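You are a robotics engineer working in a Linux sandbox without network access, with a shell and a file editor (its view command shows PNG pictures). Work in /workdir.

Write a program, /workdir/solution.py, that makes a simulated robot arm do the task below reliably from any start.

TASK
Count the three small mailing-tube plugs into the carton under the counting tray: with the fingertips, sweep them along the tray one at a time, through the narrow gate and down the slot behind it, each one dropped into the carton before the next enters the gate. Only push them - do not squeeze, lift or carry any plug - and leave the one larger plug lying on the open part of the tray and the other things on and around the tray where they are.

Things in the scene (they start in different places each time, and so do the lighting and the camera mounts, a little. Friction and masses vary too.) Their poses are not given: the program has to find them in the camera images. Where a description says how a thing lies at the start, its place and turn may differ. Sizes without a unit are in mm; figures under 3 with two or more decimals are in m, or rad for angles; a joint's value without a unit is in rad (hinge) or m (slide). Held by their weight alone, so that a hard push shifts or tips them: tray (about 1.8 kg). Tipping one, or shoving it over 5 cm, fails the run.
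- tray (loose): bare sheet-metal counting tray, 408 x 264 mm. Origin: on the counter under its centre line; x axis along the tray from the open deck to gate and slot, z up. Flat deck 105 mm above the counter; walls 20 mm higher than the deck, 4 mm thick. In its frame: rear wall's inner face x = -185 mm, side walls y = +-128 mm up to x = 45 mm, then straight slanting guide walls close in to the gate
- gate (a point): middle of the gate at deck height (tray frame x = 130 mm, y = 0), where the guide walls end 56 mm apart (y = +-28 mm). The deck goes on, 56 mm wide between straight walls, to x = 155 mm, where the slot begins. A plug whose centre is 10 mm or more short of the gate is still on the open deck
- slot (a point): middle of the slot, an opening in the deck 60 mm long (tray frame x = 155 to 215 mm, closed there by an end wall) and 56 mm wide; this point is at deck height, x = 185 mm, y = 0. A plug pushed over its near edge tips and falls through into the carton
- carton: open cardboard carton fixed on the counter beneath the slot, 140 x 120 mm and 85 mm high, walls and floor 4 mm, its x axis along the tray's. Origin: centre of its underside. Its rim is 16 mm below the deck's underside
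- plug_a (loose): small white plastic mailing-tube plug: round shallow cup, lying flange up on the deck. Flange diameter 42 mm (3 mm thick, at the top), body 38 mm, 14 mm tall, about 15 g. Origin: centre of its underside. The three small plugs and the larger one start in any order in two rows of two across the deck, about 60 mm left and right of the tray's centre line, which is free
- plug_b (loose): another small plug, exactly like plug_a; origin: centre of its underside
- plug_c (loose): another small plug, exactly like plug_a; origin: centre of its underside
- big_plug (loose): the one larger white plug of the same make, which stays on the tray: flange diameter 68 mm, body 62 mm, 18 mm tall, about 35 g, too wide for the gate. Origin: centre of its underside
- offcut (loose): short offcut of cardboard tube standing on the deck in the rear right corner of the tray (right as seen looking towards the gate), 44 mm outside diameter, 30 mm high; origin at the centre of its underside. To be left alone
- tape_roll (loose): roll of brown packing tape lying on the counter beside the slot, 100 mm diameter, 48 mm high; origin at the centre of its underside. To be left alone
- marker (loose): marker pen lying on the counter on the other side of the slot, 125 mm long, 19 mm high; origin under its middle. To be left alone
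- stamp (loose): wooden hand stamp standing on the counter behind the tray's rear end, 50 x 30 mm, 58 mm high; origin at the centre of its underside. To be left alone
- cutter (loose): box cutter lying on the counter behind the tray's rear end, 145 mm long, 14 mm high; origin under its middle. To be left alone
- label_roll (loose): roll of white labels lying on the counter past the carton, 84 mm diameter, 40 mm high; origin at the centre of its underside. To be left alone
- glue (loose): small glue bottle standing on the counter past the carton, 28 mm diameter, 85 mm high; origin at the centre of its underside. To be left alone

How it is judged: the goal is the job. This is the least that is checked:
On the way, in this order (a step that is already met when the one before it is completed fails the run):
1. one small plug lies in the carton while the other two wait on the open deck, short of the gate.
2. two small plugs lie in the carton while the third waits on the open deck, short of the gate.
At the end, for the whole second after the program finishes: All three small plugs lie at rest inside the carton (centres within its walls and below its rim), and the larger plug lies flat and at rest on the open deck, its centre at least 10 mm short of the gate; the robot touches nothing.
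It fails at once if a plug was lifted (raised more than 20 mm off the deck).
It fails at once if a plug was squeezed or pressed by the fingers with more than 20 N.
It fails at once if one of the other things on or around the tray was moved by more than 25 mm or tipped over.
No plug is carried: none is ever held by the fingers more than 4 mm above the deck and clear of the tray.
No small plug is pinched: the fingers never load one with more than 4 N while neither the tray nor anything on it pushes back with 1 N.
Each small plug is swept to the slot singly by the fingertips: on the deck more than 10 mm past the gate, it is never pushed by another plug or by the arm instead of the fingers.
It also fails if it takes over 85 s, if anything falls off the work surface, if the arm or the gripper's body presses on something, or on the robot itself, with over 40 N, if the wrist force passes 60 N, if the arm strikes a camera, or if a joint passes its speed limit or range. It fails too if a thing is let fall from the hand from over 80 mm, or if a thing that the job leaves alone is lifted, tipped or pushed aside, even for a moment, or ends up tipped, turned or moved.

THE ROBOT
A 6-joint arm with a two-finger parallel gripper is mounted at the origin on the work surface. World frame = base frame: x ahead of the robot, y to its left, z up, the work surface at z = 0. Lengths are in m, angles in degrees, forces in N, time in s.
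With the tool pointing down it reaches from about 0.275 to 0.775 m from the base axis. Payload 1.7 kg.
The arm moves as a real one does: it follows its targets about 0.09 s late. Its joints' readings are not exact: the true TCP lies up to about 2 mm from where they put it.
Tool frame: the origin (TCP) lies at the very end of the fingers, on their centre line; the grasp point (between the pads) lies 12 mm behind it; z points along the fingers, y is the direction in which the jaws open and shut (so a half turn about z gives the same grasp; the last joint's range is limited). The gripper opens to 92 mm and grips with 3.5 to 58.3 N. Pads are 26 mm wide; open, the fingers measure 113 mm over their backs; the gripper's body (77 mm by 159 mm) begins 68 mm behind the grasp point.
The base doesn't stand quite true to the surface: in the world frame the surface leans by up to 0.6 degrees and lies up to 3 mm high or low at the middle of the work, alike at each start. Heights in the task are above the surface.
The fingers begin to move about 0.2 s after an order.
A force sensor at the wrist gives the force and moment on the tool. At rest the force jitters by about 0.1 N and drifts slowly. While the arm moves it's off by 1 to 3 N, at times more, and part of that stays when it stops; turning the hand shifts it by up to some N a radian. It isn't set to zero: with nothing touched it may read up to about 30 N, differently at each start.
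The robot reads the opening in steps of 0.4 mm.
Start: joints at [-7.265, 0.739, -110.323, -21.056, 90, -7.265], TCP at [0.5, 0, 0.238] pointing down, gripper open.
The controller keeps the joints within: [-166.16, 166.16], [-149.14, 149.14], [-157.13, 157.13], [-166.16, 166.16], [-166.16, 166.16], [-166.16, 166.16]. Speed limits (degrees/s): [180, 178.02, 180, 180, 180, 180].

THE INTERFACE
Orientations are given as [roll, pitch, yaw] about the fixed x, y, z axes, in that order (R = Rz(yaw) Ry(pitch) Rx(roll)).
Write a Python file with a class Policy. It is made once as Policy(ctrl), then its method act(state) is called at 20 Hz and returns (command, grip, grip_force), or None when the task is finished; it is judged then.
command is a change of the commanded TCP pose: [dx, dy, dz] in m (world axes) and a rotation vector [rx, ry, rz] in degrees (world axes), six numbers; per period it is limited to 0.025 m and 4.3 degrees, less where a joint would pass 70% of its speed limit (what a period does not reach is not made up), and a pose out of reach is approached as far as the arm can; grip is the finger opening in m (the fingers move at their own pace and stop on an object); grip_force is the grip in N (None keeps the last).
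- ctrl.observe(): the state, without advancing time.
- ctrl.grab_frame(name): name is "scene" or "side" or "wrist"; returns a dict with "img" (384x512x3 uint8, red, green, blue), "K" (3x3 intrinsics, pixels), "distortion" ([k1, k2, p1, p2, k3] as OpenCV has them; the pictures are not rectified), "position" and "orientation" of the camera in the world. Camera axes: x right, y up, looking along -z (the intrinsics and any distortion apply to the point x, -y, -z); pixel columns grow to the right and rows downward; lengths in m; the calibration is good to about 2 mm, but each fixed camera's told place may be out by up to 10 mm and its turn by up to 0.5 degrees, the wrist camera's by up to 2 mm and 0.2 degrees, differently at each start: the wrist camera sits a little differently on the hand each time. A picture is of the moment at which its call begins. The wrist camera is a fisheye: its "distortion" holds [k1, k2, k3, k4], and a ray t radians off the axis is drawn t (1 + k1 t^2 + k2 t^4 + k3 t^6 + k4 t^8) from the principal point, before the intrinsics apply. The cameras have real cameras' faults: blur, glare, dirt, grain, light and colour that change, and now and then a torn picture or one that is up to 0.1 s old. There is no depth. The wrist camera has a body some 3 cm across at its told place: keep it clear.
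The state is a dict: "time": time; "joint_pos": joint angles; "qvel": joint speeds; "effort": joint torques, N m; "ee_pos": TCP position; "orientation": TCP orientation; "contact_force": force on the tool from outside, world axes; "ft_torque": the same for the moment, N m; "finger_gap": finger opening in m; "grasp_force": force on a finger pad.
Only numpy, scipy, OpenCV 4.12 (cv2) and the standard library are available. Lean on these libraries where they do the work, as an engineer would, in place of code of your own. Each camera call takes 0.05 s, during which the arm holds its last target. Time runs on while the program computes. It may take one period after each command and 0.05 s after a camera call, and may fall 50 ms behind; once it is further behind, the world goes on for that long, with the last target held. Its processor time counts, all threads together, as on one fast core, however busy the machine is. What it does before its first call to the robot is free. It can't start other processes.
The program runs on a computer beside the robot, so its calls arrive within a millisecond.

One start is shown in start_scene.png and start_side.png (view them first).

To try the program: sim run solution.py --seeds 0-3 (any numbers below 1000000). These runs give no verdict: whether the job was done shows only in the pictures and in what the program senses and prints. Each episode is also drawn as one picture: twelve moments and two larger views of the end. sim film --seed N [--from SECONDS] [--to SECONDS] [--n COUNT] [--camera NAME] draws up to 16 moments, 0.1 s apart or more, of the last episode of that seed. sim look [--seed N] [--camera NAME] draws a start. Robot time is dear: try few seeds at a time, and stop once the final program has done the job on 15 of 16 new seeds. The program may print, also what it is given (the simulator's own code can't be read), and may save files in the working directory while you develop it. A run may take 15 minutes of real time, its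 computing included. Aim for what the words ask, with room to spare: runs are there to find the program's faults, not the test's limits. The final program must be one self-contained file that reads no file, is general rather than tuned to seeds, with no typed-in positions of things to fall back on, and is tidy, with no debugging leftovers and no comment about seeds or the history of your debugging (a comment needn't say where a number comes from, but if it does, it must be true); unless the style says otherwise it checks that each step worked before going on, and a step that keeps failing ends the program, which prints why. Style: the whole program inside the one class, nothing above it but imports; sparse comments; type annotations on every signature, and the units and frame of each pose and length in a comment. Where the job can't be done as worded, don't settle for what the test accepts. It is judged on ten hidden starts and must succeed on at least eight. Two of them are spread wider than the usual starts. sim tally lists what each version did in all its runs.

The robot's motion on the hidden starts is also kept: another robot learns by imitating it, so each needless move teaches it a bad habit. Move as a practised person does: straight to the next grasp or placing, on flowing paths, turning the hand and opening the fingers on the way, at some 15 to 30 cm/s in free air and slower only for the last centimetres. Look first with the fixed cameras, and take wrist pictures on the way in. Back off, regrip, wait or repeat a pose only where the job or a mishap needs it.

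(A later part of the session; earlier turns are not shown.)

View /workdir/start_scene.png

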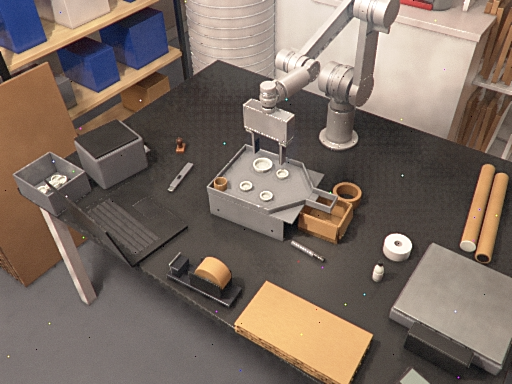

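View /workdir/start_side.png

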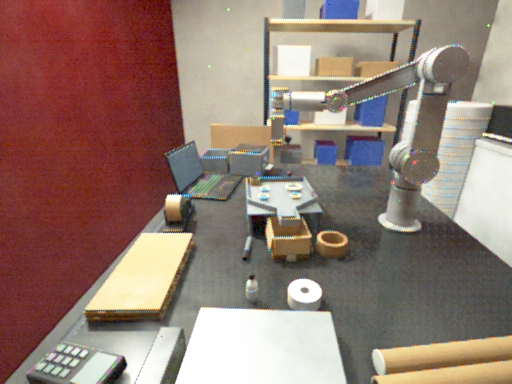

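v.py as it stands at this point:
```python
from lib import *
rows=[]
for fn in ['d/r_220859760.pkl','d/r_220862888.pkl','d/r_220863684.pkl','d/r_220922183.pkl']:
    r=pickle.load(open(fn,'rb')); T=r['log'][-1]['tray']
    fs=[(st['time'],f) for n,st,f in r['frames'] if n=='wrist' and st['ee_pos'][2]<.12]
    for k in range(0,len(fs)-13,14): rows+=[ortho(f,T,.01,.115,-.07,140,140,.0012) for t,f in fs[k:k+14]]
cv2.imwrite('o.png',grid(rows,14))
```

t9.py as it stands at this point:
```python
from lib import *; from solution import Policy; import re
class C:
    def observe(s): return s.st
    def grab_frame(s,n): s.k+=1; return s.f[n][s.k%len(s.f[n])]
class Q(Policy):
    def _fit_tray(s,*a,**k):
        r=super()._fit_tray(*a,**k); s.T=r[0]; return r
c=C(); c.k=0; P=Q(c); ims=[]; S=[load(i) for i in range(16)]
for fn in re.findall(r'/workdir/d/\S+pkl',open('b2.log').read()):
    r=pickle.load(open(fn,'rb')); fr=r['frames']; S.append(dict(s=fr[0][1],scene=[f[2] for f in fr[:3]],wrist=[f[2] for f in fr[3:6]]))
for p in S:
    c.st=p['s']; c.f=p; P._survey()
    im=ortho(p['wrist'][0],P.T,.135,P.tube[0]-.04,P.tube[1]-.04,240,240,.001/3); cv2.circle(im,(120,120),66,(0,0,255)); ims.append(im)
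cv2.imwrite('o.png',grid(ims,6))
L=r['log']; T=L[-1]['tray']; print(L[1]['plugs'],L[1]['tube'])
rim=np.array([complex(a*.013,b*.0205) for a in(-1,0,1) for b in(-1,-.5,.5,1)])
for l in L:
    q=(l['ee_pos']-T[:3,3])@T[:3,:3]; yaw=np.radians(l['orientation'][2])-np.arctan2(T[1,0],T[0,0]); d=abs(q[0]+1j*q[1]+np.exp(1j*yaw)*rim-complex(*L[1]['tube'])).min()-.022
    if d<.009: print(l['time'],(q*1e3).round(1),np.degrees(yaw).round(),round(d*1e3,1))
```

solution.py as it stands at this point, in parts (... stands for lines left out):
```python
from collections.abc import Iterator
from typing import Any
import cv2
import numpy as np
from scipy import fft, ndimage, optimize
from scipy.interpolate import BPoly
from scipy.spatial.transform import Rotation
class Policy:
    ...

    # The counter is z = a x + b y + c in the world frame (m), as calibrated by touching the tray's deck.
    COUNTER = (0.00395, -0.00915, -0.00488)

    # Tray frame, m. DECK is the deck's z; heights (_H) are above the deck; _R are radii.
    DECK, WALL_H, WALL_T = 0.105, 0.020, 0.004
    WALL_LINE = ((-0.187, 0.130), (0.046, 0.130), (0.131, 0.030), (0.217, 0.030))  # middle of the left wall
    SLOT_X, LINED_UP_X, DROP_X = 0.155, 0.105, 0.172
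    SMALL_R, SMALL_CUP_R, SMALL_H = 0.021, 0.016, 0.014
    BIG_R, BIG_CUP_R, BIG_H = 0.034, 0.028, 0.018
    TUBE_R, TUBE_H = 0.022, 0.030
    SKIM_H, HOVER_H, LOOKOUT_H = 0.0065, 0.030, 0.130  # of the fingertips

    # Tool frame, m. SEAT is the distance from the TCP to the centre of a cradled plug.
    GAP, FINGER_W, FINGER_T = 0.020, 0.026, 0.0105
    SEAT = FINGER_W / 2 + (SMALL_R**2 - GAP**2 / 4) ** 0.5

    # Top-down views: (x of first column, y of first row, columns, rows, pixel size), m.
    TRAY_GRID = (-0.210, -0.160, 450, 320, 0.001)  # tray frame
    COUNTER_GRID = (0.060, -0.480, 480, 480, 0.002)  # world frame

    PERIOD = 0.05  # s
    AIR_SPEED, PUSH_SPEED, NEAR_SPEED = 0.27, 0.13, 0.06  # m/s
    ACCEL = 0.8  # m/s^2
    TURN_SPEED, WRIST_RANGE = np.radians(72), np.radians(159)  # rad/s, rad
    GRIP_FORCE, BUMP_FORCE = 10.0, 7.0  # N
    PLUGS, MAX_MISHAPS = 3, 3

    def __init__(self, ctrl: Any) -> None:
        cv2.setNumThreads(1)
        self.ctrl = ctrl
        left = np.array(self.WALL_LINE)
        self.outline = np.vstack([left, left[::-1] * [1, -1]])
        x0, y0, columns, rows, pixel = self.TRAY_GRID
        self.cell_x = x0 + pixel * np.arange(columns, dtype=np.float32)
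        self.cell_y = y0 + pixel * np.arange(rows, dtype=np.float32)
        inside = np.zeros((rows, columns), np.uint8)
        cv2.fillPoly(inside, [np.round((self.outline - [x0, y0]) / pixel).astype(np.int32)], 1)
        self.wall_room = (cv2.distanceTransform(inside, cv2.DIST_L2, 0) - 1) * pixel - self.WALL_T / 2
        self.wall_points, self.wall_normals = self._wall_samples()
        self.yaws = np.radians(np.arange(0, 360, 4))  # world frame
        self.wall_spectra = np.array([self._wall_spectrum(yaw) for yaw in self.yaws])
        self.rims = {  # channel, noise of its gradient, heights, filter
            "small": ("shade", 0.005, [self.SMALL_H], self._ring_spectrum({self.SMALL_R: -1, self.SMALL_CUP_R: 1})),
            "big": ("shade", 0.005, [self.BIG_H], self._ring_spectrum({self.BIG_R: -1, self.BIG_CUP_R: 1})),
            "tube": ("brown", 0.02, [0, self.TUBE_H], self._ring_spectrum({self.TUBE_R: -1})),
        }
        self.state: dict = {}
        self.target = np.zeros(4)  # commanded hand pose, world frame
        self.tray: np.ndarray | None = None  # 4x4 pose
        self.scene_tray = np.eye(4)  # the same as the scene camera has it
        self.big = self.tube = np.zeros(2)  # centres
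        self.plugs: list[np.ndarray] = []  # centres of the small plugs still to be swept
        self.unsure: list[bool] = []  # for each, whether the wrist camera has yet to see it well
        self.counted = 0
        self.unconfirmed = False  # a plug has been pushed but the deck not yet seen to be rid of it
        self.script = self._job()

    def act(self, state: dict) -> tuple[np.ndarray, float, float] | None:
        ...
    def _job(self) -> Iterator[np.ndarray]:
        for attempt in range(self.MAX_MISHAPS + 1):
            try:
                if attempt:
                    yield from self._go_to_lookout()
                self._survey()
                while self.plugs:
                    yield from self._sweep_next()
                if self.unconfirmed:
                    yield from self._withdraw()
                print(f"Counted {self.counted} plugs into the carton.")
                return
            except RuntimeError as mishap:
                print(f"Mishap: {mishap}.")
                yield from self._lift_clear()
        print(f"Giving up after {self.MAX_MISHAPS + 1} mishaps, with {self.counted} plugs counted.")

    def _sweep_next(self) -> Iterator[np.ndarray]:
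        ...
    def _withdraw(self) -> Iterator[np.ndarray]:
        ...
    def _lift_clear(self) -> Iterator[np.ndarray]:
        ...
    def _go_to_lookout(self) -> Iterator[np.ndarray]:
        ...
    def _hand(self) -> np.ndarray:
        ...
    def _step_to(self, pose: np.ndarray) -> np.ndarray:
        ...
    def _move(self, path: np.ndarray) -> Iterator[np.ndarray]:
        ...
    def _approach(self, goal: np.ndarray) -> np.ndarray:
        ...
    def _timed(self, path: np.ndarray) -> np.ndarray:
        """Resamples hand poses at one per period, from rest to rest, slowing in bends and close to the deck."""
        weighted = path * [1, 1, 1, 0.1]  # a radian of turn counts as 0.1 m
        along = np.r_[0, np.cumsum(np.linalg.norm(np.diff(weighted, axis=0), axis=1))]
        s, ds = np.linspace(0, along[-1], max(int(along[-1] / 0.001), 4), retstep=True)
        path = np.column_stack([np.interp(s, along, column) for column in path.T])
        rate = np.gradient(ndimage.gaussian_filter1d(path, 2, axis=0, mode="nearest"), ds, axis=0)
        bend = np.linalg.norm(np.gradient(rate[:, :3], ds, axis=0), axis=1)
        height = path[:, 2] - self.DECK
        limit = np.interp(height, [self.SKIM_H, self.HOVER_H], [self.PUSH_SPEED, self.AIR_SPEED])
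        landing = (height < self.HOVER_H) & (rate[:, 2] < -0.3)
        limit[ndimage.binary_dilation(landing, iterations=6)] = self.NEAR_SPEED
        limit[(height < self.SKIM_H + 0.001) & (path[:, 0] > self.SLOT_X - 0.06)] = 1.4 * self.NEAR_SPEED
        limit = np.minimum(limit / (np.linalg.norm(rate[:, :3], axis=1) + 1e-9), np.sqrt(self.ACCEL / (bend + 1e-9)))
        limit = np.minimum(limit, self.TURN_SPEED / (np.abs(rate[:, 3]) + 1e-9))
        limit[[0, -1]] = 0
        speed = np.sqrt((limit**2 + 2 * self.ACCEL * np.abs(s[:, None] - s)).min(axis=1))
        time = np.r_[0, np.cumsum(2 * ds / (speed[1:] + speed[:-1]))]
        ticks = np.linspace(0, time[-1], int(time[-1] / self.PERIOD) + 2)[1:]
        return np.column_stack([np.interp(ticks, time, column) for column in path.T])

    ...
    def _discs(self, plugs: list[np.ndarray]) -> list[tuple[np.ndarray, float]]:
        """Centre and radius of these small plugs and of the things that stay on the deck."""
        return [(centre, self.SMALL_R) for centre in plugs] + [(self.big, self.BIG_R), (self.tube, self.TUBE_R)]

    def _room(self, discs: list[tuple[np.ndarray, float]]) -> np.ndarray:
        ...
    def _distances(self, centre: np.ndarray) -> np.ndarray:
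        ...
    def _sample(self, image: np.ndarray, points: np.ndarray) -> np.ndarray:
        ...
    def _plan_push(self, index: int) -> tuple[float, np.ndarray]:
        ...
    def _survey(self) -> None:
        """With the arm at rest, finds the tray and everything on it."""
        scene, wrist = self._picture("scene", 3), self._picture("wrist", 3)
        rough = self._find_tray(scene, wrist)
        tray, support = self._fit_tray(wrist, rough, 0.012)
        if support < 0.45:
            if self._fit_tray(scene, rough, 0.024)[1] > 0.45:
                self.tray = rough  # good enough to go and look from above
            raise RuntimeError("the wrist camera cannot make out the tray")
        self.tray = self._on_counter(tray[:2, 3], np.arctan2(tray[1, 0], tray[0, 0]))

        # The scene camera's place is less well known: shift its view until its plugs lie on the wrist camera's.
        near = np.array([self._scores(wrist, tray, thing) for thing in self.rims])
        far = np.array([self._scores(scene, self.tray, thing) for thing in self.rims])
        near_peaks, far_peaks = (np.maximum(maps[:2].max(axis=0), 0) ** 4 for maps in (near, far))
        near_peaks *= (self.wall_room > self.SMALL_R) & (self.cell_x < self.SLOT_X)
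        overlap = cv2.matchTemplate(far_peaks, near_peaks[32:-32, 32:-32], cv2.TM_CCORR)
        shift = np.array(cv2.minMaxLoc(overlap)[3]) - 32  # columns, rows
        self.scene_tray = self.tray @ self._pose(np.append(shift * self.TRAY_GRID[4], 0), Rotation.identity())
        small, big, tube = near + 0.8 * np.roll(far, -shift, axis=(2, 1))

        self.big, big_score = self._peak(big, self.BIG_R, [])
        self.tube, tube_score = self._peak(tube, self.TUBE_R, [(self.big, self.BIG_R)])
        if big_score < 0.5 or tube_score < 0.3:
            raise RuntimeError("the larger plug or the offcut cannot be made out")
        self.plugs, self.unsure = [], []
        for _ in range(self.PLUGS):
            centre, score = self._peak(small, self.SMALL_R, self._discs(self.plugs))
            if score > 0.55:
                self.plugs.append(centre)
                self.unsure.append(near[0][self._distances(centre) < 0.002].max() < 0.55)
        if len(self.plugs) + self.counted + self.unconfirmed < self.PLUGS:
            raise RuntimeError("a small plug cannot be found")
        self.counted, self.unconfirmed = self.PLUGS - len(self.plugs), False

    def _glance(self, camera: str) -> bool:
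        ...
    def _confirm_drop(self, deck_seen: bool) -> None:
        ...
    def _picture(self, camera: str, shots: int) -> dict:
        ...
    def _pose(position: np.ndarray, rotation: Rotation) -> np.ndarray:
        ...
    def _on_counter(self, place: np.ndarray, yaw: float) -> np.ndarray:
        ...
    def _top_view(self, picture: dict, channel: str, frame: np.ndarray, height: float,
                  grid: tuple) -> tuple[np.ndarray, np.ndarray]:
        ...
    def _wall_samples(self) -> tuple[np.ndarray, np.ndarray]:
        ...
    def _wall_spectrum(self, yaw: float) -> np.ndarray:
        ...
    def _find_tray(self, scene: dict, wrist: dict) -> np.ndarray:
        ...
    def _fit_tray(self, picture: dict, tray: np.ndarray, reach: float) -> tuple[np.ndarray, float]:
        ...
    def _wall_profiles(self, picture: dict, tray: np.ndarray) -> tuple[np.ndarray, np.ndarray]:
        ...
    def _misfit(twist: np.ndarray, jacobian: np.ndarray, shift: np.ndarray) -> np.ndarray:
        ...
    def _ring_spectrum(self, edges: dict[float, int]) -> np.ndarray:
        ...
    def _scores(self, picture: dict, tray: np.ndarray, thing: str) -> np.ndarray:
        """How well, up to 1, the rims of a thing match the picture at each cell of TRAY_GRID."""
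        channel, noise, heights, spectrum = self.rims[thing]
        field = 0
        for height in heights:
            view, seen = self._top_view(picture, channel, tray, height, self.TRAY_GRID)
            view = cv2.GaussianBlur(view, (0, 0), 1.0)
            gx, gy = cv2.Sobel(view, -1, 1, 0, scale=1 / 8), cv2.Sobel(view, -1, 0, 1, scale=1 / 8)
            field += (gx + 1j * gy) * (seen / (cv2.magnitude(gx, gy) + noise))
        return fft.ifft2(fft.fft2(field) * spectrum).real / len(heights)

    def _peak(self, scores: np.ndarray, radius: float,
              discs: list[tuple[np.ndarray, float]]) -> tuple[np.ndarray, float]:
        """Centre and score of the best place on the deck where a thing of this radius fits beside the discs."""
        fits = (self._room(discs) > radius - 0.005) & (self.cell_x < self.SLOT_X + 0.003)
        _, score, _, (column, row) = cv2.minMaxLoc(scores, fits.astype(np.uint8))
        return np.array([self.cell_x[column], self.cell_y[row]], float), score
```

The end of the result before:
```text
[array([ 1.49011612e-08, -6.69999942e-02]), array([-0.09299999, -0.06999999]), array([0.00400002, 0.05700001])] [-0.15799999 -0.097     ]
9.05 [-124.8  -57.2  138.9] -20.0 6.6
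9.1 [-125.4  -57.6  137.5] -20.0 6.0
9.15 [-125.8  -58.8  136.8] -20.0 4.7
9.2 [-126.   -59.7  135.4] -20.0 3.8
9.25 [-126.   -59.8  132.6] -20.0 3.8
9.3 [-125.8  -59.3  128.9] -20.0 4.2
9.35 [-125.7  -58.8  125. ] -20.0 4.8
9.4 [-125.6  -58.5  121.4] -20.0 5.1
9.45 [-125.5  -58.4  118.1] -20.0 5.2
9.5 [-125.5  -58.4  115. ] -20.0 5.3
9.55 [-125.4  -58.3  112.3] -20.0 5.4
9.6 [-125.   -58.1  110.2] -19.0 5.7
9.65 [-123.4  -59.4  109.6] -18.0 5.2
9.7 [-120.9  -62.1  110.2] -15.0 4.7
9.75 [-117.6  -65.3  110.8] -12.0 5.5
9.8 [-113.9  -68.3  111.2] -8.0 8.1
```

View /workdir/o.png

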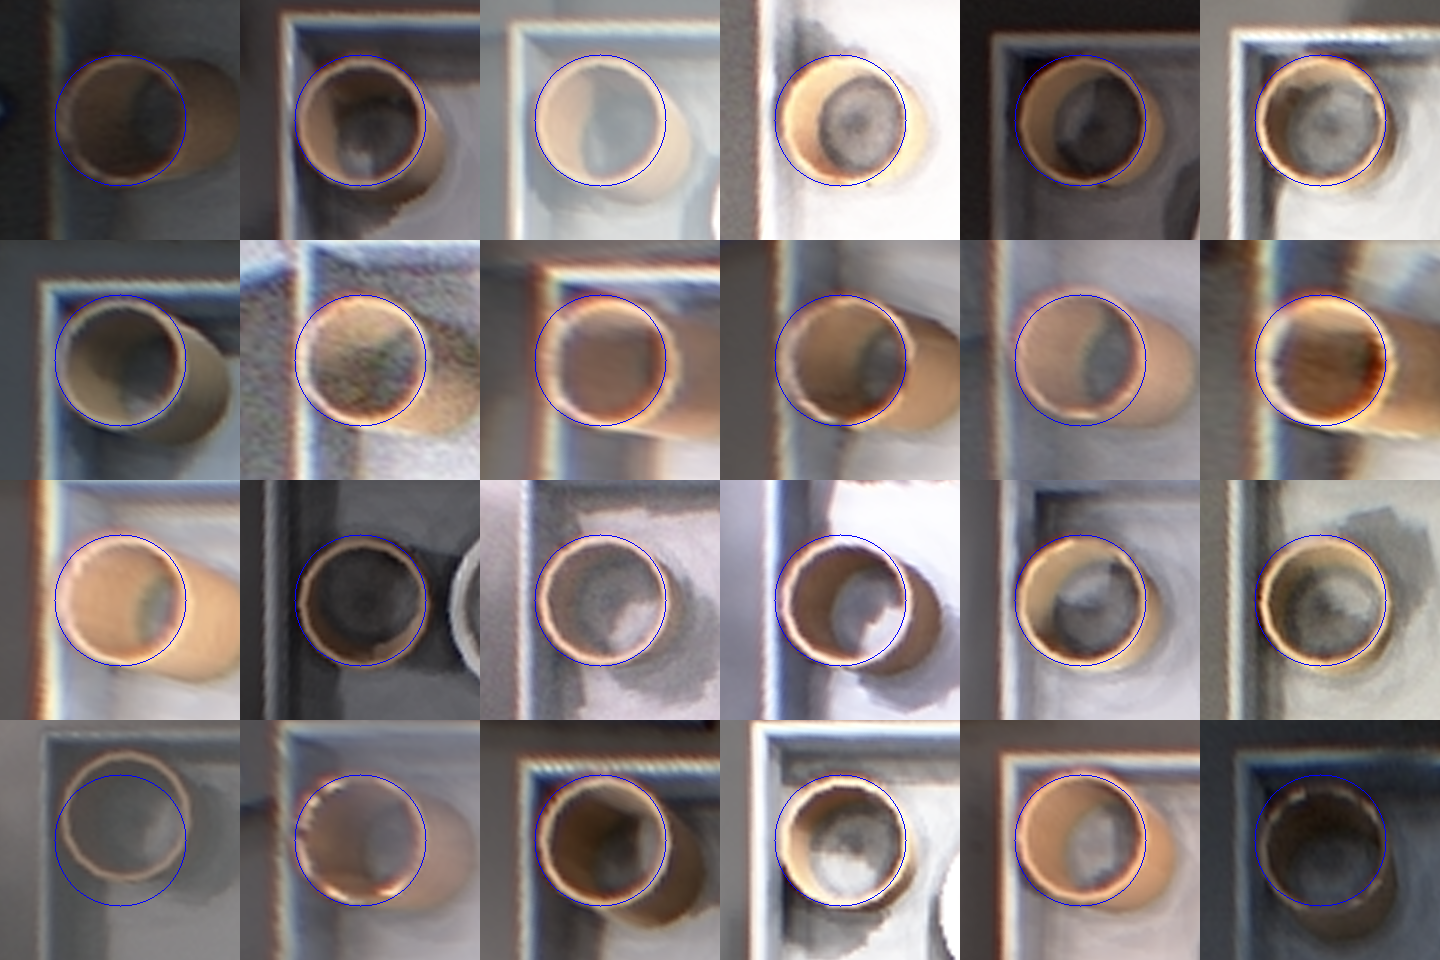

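```bash
cd /workdir; python3 - <<'E'
s=open('solution.py').read()
def rep(a,b):
    global s
    assert s.count(a)==1,(a,s.count(a)); s=s.replace(a,b)
def between(a,b,new):
    global s
    i=s.index(a); j=s.index(b,i); s=s[:i]+new+s[j:]
rep("    TUBE_R, TUBE_H = 0.022, 0.030\n","    TUBE_R, TUBE_BORE_R, TUBE_H = 0.022, 0.019, 0.030  # the offcut\n    BIG_BERTH, TUBE_BERTH = 0.002, 0.004  # extra room left around them\n")
between("        self.rims = {","        self.state: dict",'''        outside = self._ring_spectrum({self.TUBE_R: -1}) / 2
        self.rims = {  # channel, height and filter of each rim to look for
            "small": [("shade", self.SMALL_H, self._ring_spectrum({self.SMALL_R: -1, self.SMALL_CUP_R: 1}))],
            "big": [("shade", self.BIG_H, self._ring_spectrum({self.BIG_R: -1, self.BIG_CUP_R: 1}))],
            "tube": [("shade", self.TUBE_H, self._ring_spectrum({self.TUBE_R: -1, self.TUBE_BORE_R: 1})),
                     ("brown", self.TUBE_H, outside), ("brown", 0, outside)],
        }
''')
between('''        """How well, up to 1''',"    def _peak(",'''        """How well the rims of a thing match the picture at each cell of TRAY_GRID; a perfect rim scores 1."""
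        match = 0
        for channel, height, spectrum in self.rims[thing]:
            view, seen = self._top_view(picture, channel, tray, height, self.TRAY_GRID)
            view = cv2.GaussianBlur(view, (0, 0), 1.0)
            gx, gy = cv2.Sobel(view, -1, 1, 0, scale=1 / 8), cv2.Sobel(view, -1, 0, 1, scale=1 / 8)
            match += spectrum * fft.fft2((gx + 1j * gy) * (seen / (cv2.magnitude(gx, gy) + self.GRAIN[channel])))
        return fft.ifft2(match).real

''')
rep('''world frame

    PERIOD''','''world frame
    GRAIN = {"shade": 0.005, "brown": 0.02}  # a change per cell that is no more than noise

    PERIOD''')
rep('''        return [(centre, self.SMALL_R) for centre in plugs] + [(self.big, self.BIG_R), (self.tube, self.TUBE_R)]
''','''        staying = [(self.big, self.BIG_R + self.BIG_BERTH), (self.tube, self.TUBE_R + self.TUBE_BERTH)]
        return [(centre, self.SMALL_R) for centre in plugs] + staying
''')
rep("tube_score < 0.3","tube_score < 0.45")
rep("radius - 0.005) &","radius - 0.006) &")
open('solution.py','w').write(s)
t=open('t9.py').read()
t=t[:t.index("L=r['log']")].replace("class Q(Policy):","class Q(Policy):\n    def _peak(s,*a):\n        r=super()._peak(*a)\n        if a[1]==.022: print(round(r[1],2),end=' ')\n        return r")
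open('t9.py','w').write(t)
E
python3 t9.py; echo; python3 t7.py
```

View /workdir/o.png

```text
1.79 1.8 1.6 1.51 1.76 1.68 1.54 1.7 1.66 1.76 1.96 1.96 1.91 1.92 1.69 1.61 1.73 1.82 1.57 1.91 1.74 1.59 1.77 1.47 
wall big tube other plug-big standoff j6 rmax rmin dyaw step
[[  3.6   6.    6.5   8.2   7.    3.5  44.1 453.9 338.    1.8   7.4]
 [  4.5   8.2   8.1  12.5   8.8   3.5  54.4 469.5 370.8   2.4   8.2]
 [  5.9  11.2  11.   15.1  13.8   4.4  65.  499.4 395.5   2.6   8.9]
 [  7.5  25.2  95.1  58.8  36.    7.  101.2 611.7 500.1   3.6  13.4]
 [  7.5 111.6 197.2 100.  121.5   7.  158.8 763.7 659.3   3.6  13.5]]
```

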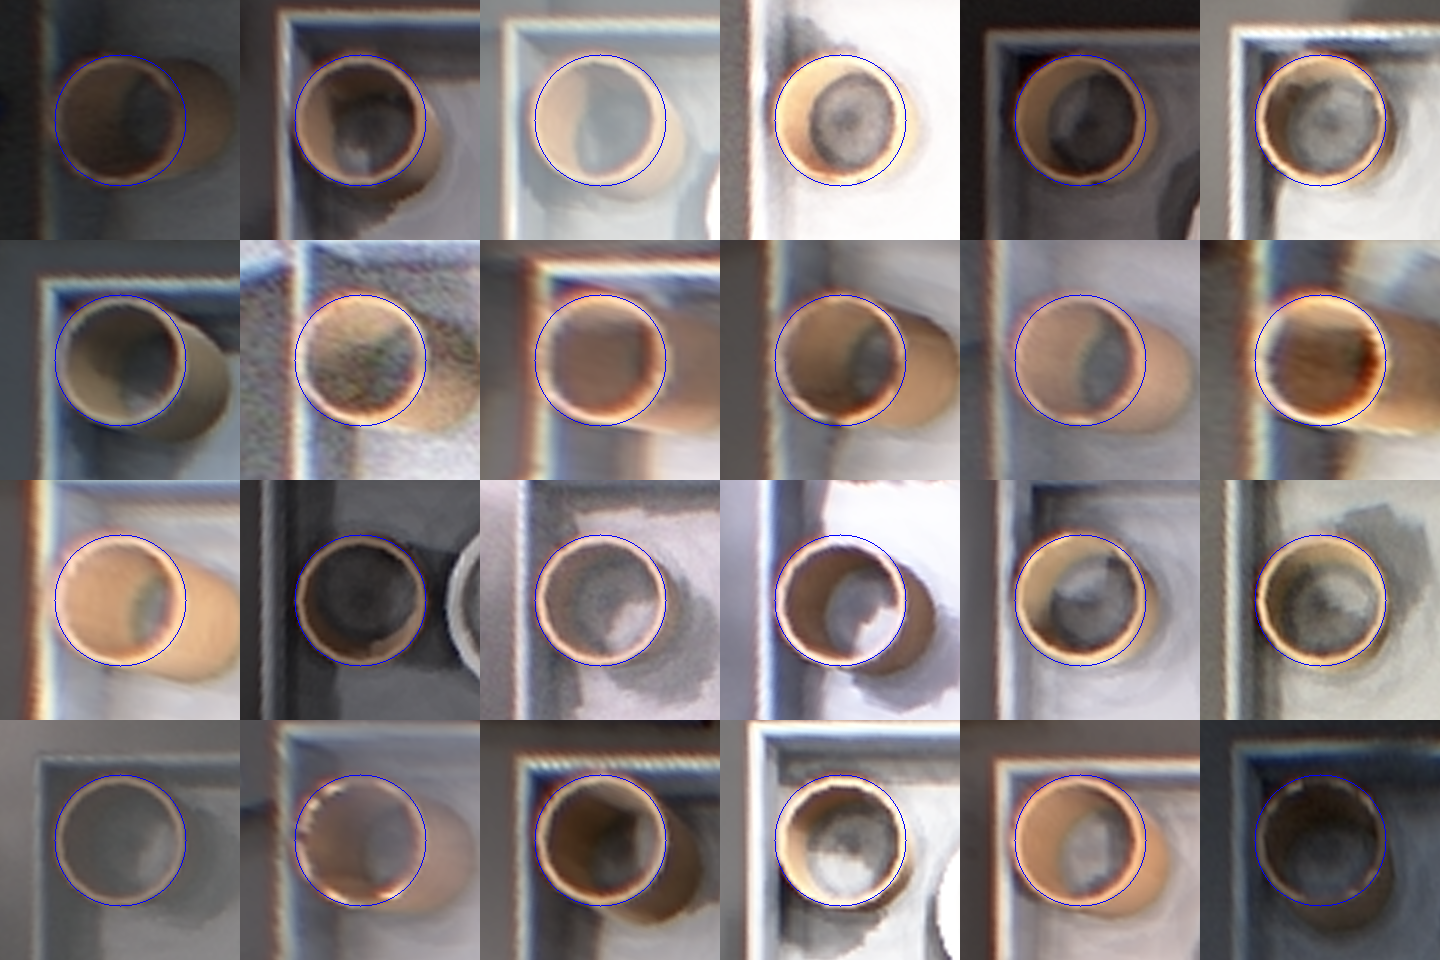

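```bash
cd /workdir; python3 - <<'E'
import ast
t=ast.parse(open('solution.py').read())
print([type(n).__name__ for n in t.body])
for f in ast.walk(t):
    if isinstance(f,ast.Lambda): print('lambda')
    if isinstance(f,ast.FunctionDef) and (f.returns is None or any(a.annotation is None for a in f.args.args if a.arg!='self')): print('unannotated',f.name)
s=open('solution.py').read(); import re
print([n for n in set(re.findall(r'\b[A-Z][A-Z_]{2,}\b',s)) if s.count(n)<2], max(map(len,s.splitlines())))
E
sim run solution.py --seeds 5000-5007 > c1.log;  sim run solution.py --seeds 5008-5015 > c2.log; cat c1.log c2.log | grep -v -e printed -e drawn
```

```text
['ImportFrom', 'ImportFrom', 'Import', 'Import', 'ImportFrom', 'ImportFrom', 'ImportFrom', 'ClassDef']
['INTER_NEAREST', 'TM_CCORR'] 119
seed 5000: ran (16.42 s, 0.07 s of it while the program computed)
  peaks (forces smoothed over 0.04 s; joint_speed as a share of its limit): {'wrist_N': 1.46, 'joint_speed': 0.51}
    Counted 3 plugs into the carton.
seed 5001: ran (13.88 s, 0.08 s of it while the program computed)
  peaks (forces smoothed over 0.04 s; joint_speed as a share of its limit): {'wrist_N': 1.52, 'joint_speed': 0.49}
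    Counted 3 plugs into the carton.
seed 5002: ran (16.28 s, 0.08 s of it while the program computed)
  peaks (forces smoothed over 0.04 s; joint_speed as a share of its limit): {'wrist_N': 1.48, 'joint_speed': 0.53}
    Counted 3 plugs into the carton.
seed 5003: ran (14.18 s, 0.08 s of it while the program computed)
  peaks (forces smoothed over 0.04 s; joint_speed as a share of its limit): {'wrist_N': 1.51, 'joint_speed': 0.46}
    Counted 3 plugs into the carton.
seed 5004: ran (14.31 s, 0.06 s of it while the program computed)
  peaks (forces smoothed over 0.04 s; joint_speed as a share of its limit): {'wrist_N': 1.5, 'joint_speed': 0.51}
    Counted 3 plugs into the carton.
seed 5005: ran (16.02 s, 0.07 s of it while the program computed)
  peaks (forces smoothed over 0.04 s; joint_speed as a share of its limit): {'wrist_N': 1.51, 'joint_speed': 0.48}
    Counted 3 plugs into the carton.
seed 5006: ran (14.36 s, 0.11 s of it while the program computed)
  peaks (forces smoothed over 0.04 s; joint_speed as a share of its limit): {'wrist_N': 1.52, 'joint_speed': 0.45}
    Counted 3 plugs into the carton.
seed 5007: ran (14.07 s, 0.07 s of it while the program computed)
  peaks (forces smoothed over 0.04 s; joint_speed as a share of its limit): {'wrist_N': 1.5, 'joint_speed': 0.47}
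    Counted 3 plugs into the carton.
8 run
seed 5008: ran (15.67 s, 0.07 s of it while the program computed)
  peaks (forces smoothed over 0.04 s; joint_speed as a share of its limit): {'wrist_N': 1.51, 'joint_speed': 0.44}
    Counted 3 plugs into the carton.
seed 5009: ran (14.0 s, 0.1 s of it while the program computed)
  peaks (forces smoothed over 0.04 s; joint_speed as a share of its limit): {'wrist_N': 1.49, 'joint_speed': 0.49}
    Counted 3 plugs into the carton.
seed 5010: ran (16.06 s, 0.06 s of it while the program computed)
  peaks (forces smoothed over 0.04 s; joint_speed as a share of its limit): {'wrist_N': 1.51, 'joint_speed': 0.43}
    Counted 3 plugs into the carton.
seed 5011: ran (15.79 s, 0.09 s of it while the program computed)
  peaks (forces smoothed over 0.04 s; joint_speed as a share of its limit): {'wrist_N': 1.49, 'joint_speed': 0.45}
    Counted 3 plugs into the carton.
seed 5012: ran (13.85 s)
  peaks (forces smoothed over 0.04 s; joint_speed as a share of its limit): {'wrist_N': 1.49, 'joint_speed': 0.46}
    Counted 3 plugs into the carton.
seed 5013: ran (14.52 s, 0.12 s of it while the program computed)
  peaks (forces smoothed over 0.04 s; joint_speed as a share of its limit): {'wrist_N': 1.47, 'joint_speed': 0.53}
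    Counted 3 plugs into the carton.
seed 5014: ran (14.3 s)
  peaks (forces smoothed over 0.04 s; joint_speed as a share of its limit): {'wrist_N': 1.5, 'joint_speed': 0.5}
    Counted 3 plugs into the carton.
seed 5015: ran (14.37 s, 0.12 s of it while the program computed)
  peaks (forces smoothed over 0.04 s; joint_speed as a share of its limit): {'wrist_N': 1.47, 'joint_speed': 0.43}
    Counted 3 plugs into the carton.
8 run
```

```bash
cd /workdir; python3 - <<'E'
import re,cv2,numpy as np
fs=re.findall(r'seed (\d+) drawn, picture: (\S+)',open('c1.log').read()+open('c2.log').read())
for part in (0,1):
    ims=[]
    for s,f in fs[8*part:8*part+8]:
        a=cv2.imread(f); up=lambda x,w,h:cv2.resize(x,(w,h),interpolation=cv2.INTER_CUBIC)
        t=np.hstack([up(a[80:170,100:220],400,300),up(a[530:620,1000:1120],400,300)])
        b=np.hstack([up(a[680:980,150:450],400,400),up(a[850:1000,810:960],400,400)])
        im=np.vstack([t,b]); cv2.putText(im,s,(5,30),0,1,(0,0,255),2); ims.append(cv2.resize(im,None,fx=.8,fy=.8,interpolation=cv2.INTER_AREA))
    ims.append(np.zeros_like(ims[0]))
    cv2.imwrite(f'e{part}.png',np.vstack([np.hstack(ims[i:i+3]) for i in (0,3,6)]))
E
sim tally solution.py
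```

View /workdir/e0.png

View /workdir/e1.png

```text
version 1, probe.py: 4 runs, on seeds 0-3; peak wrist force 0 N, highest fall 0 mm, largest shift of a thing to be left alone 0 mm
version 2, probe.py: 12 runs, on seeds 4-15; peak wrist force 0 N, highest fall 0 mm, largest shift of a thing to be left alone 0 mm
version 3, dev.py: 2 runs, on seeds 0-1; peak wrist force 2 N, highest fall 59 mm, largest shift of a thing to be left alone 0 mm
version 4, dev.py: 4 runs, on seeds 2,4,8,12; peak wrist force 11 N, highest fall 76 mm, largest shift of a thing to be left alone 0 mm
version 5, dev.py: 1 runs, on seeds 8; peak wrist force 11 N, highest fall 48 mm, largest shift of a thing to be left alone 0 mm
version 6, dev.py: 3 runs, on seeds 3,8-9; peak wrist force 13 N, highest fall 0 mm, largest shift of a thing to be left alone 1 mm
version 7, dev.py: 8 runs, on seeds 2-9; peak wrist force 2 N, highest fall 77 mm, largest shift of a thing to be left alone 0 mm
version 8, fa.py: 1 runs, on seeds 2; peak wrist force 2 N, highest fall 57 mm, largest shift of a thing to be left alone 0 mm
version 9, fb.py: 1 runs, on seeds 7; peak wrist force 2 N, highest fall 50 mm, largest shift of a thing to be left alone 0 mm
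version 10, fc.py: 1 runs, on seeds 9; peak wrist force 24 N, highest fall 56 mm, largest shift of a thing to be left alone 0 mm
version 11, dev.py: 8 runs, on seeds 100-107; peak wrist force 2 N, highest fall 70 mm, largest shift of a thing to be left alone 0 mm
version 12, solution.py as it stands: 16 runs, on seeds 5000-5015; peak wrist force 2 N, highest fall 78 mm, largest shift of a thing to be left alone 0 mm
```

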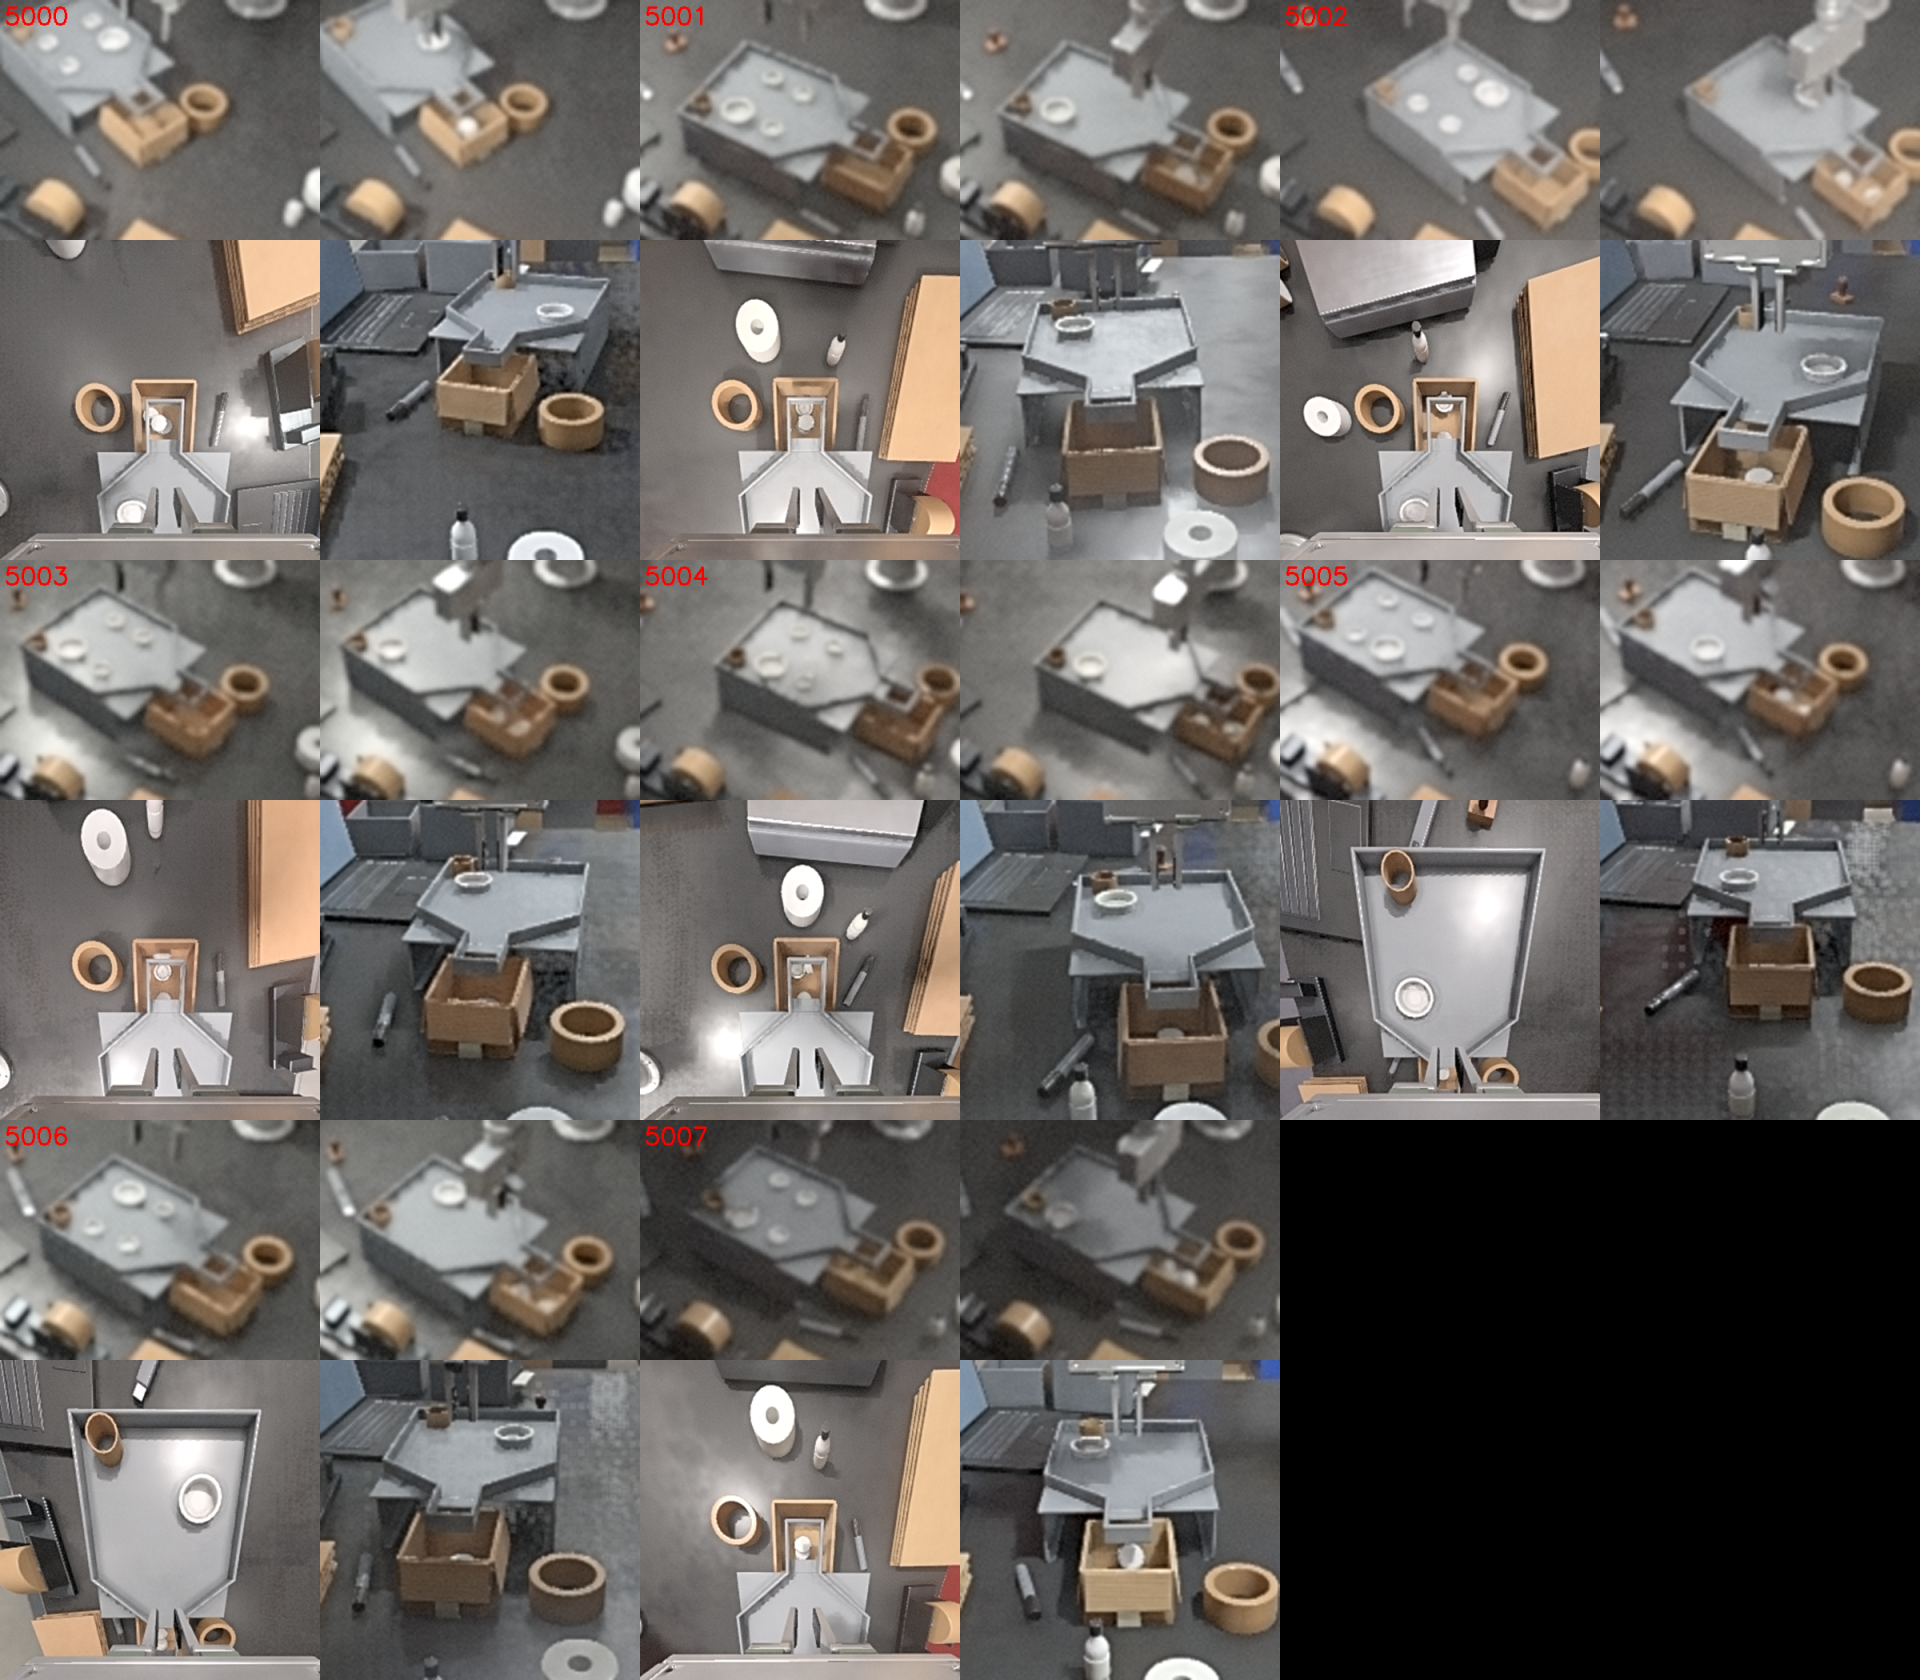

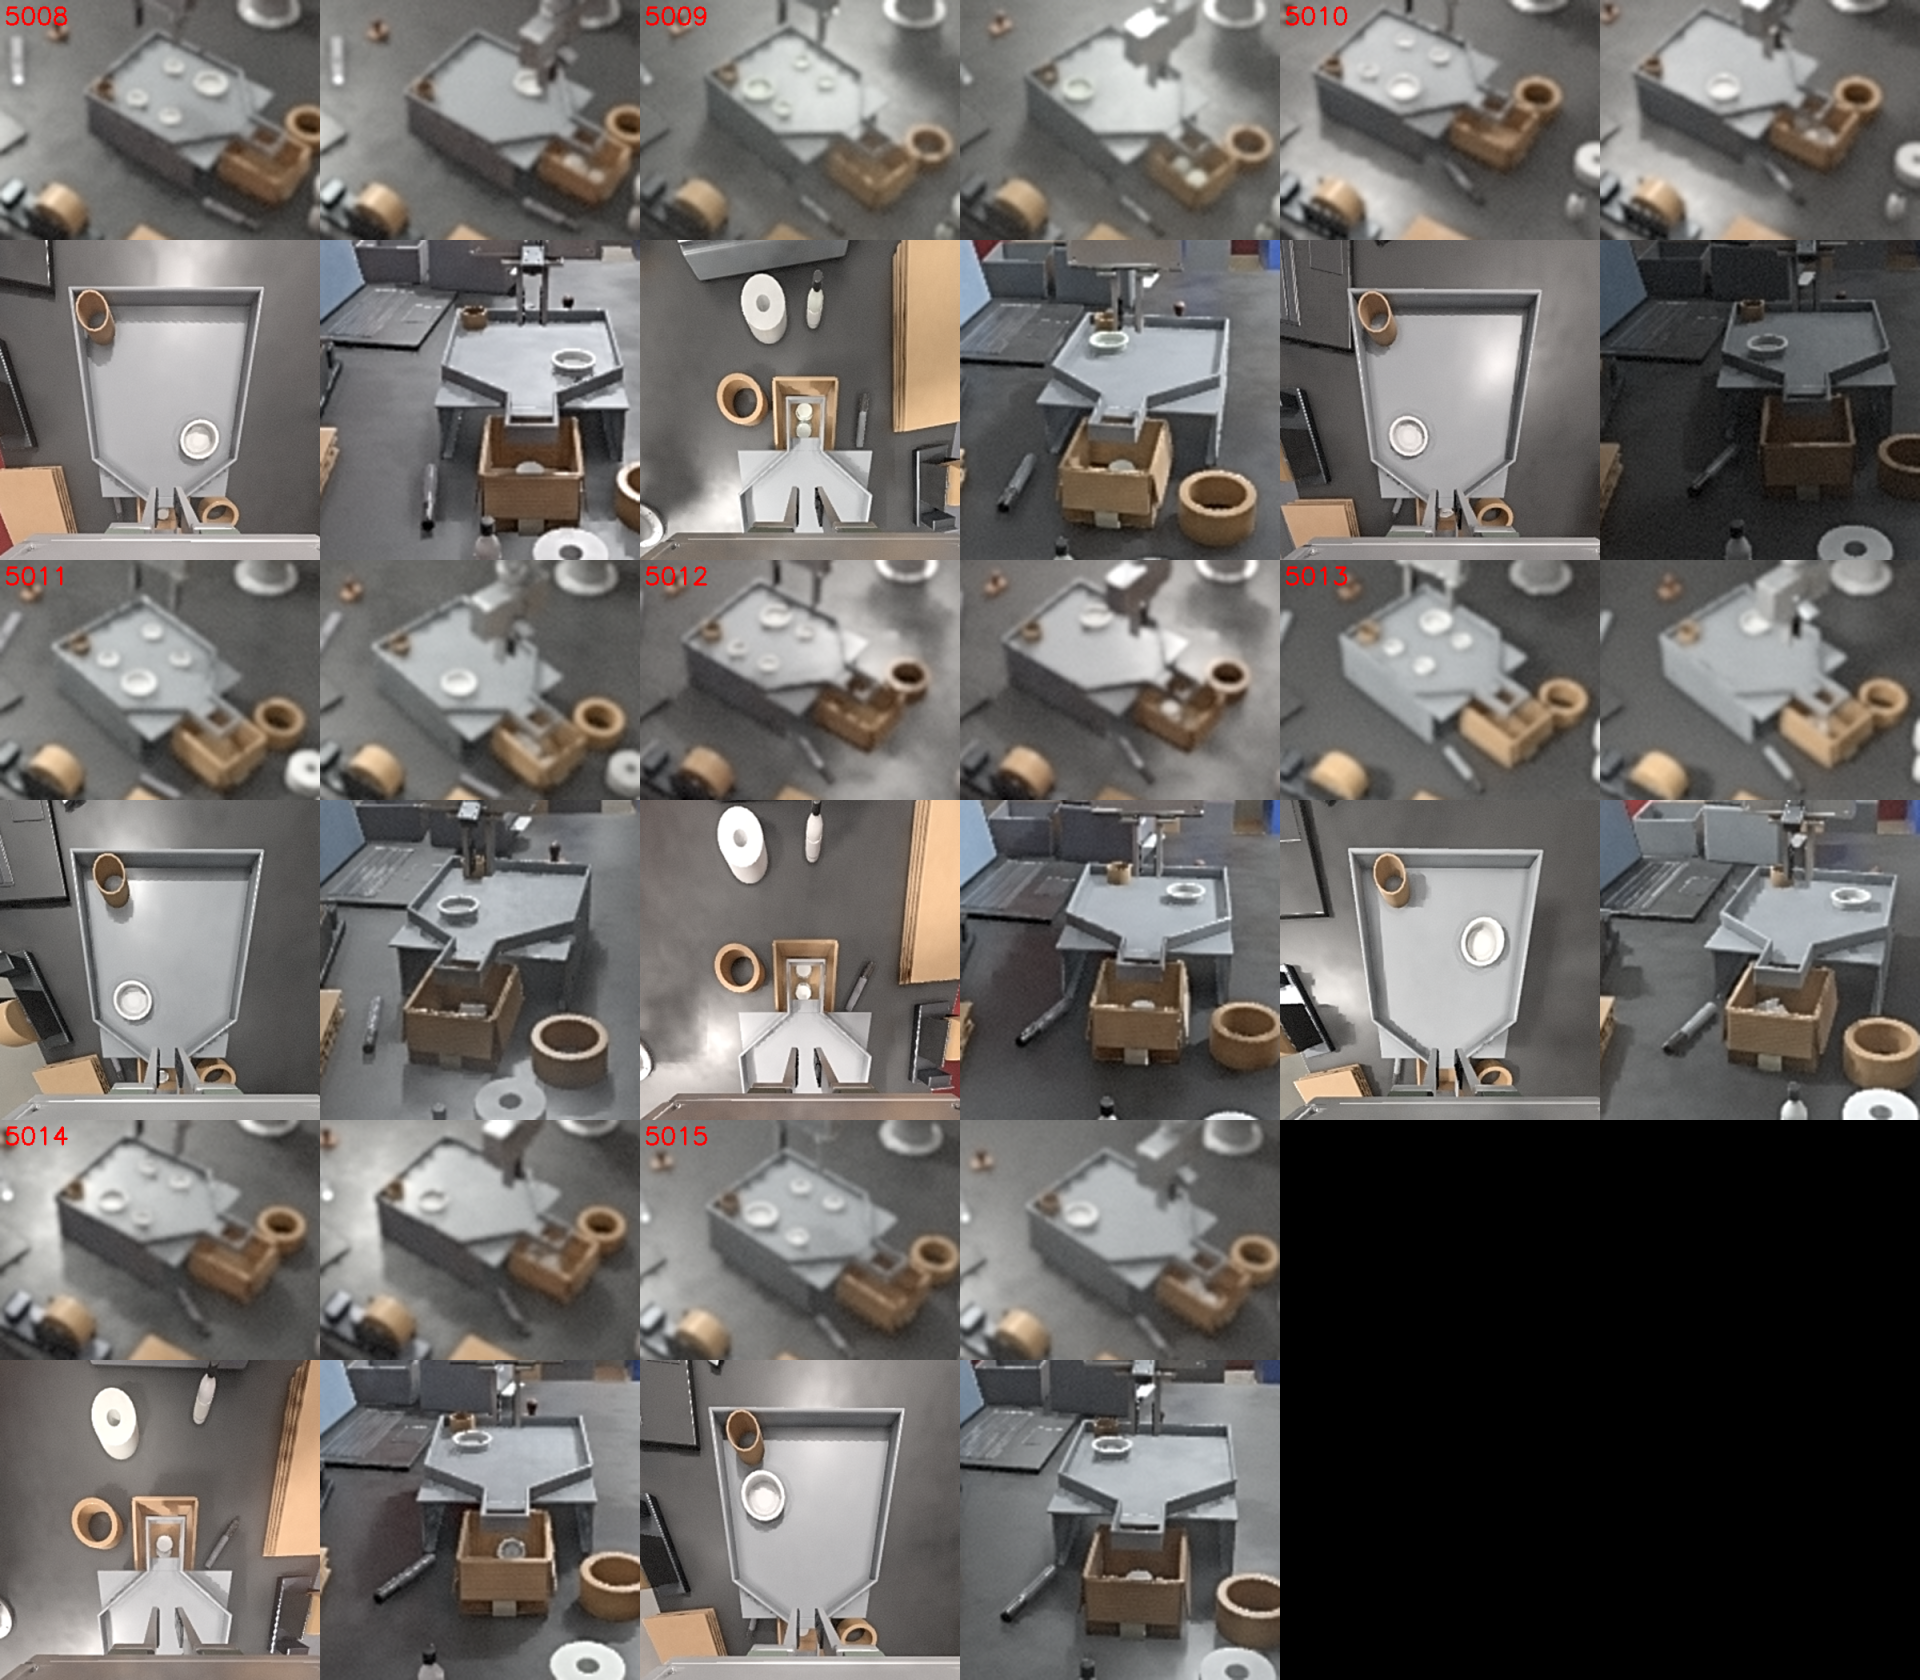

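```bash
cd /workdir; mkdir -p x; for v in 020 045 084 130; do for seed in 2 4; do
python3 - $v $seed <<'E'
import sys
v,seed=sys.argv[1:]
s=open('solution.py').read()
a="        limit = np.minimum(limit / (np"
s=s.replace(a,"        limit[(height < self.SKIM_H + 0.001) & (path[:, 0] > self.SLOT_X - self.SEAT - 0.004) & (rate[:,0]>0)] = 0.%s\n"%v+a)
s=s.replace("                while self.plugs:\n","                if self.plugs:\n")+"# %s\n"%seed
open(f'x/v{v}_{seed}.py','w').write(s)
E
sim run x/v${v}_$seed.py --seeds $seed > /dev/null; done; done; sim tally | tail -8
```

```text
version 13, x/v020_2.py: 1 runs, on seeds 2; peak wrist force 1 N, highest fall 57 mm, largest shift of a thing to be left alone 0 mm
version 14, x/v020_4.py: 1 runs, on seeds 4; peak wrist force 1 N, highest fall 61 mm, largest shift of a thing to be left alone 0 mm
version 15, x/v045_2.py: 1 runs, on seeds 2; peak wrist force 1 N, highest fall 72 mm, largest shift of a thing to be left alone 0 mm
version 16, x/v045_4.py: 1 runs, on seeds 4; peak wrist force 1 N, highest fall 71 mm, largest shift of a thing to be left alone 0 mm
version 17, x/v084_2.py: 1 runs, on seeds 2; peak wrist force 1 N, highest fall 74 mm, largest shift of a thing to be left alone 0 mm
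version 18, x/v084_4.py: 1 runs, on seeds 4; peak wrist force 1 N, highest fall 73 mm, largest shift of a thing to be left alone 0 mm
version 19, x/v130_2.py: 1 runs, on seeds 2; peak wrist force 1 N, highest fall 75 mm, largest shift of a thing to be left alone 0 mm
version 20, x/v130_4.py: 1 runs, on seeds 4; peak wrist force 1 N, highest fall 73 mm, largest shift of a thing to be left alone 0 mm
```

```bash
cd /workdir; python3 - <<'E'
s=open('solution.py').read()
def rep(a,b):
    global s
    assert s.count(a)==1,(a,s.count(a)); s=s.replace(a,b)
rep("0.155, 0.105, 0.172","0.155, 0.105, 0.166")
rep("    AIR_SPEED, PUSH_SPEED, NEAR_SPEED = 0.27, 0.13, 0.06  # m/s\n","    AIR_SPEED, LANDING_SPEED, PUSH_SPEED, GATE_SPEED, TIPPING_SPEED = 0.27, 0.06, 0.13, 0.085, 0.020  # m/s\n")
rep("= self.NEAR_SPEED\n","= self.LANDING_SPEED\n")
rep('''        limit[(height < self.SKIM_H + 0.001) & (path[:, 0] > self.SLOT_X - 0.06)] = 1.4 * self.NEAR_SPEED
''','''        # Eased over the edge, a plug tips right into the slot before it lets go, and so has less far to fall.
        to_edge = self.SLOT_X - self.SEAT - path[:, 0]
        pushing = (height < self.SKIM_H + 0.001) & (rate[:, 0] > 0)
        easing = np.interp(to_edge, [0.005, 0.012, 0.030, 0.045],
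                           [self.TIPPING_SPEED, self.GATE_SPEED, self.GATE_SPEED, self.PUSH_SPEED])
        limit[pushing] = np.minimum(limit, easing)[pushing]
''')
open('solution.py','w').write(s)
for v in ('014','020'):
    open(f'x/w{v}.py','w').write(s.replace("0.085, 0.020  #","0.085, 0.%s  #"%v).replace("                while self.plugs:\n","                if self.plugs:\n"))
E
for v in 014 020; do sim run x/w$v.py --seeds 5000-5005 | grep -e Mishap -e Counted | sort | uniq -c; done; sim tally | tail -2
```

```text
      6     Counted 1 plugs into the carton.
      6     Counted 1 plugs into the carton.
version 22, x/w020.py: 6 runs, on seeds 5000-5005; peak wrist force 1 N, highest fall 76 mm, largest shift of a thing to be left alone 0 mm
The program as it stands hasn't run.
```

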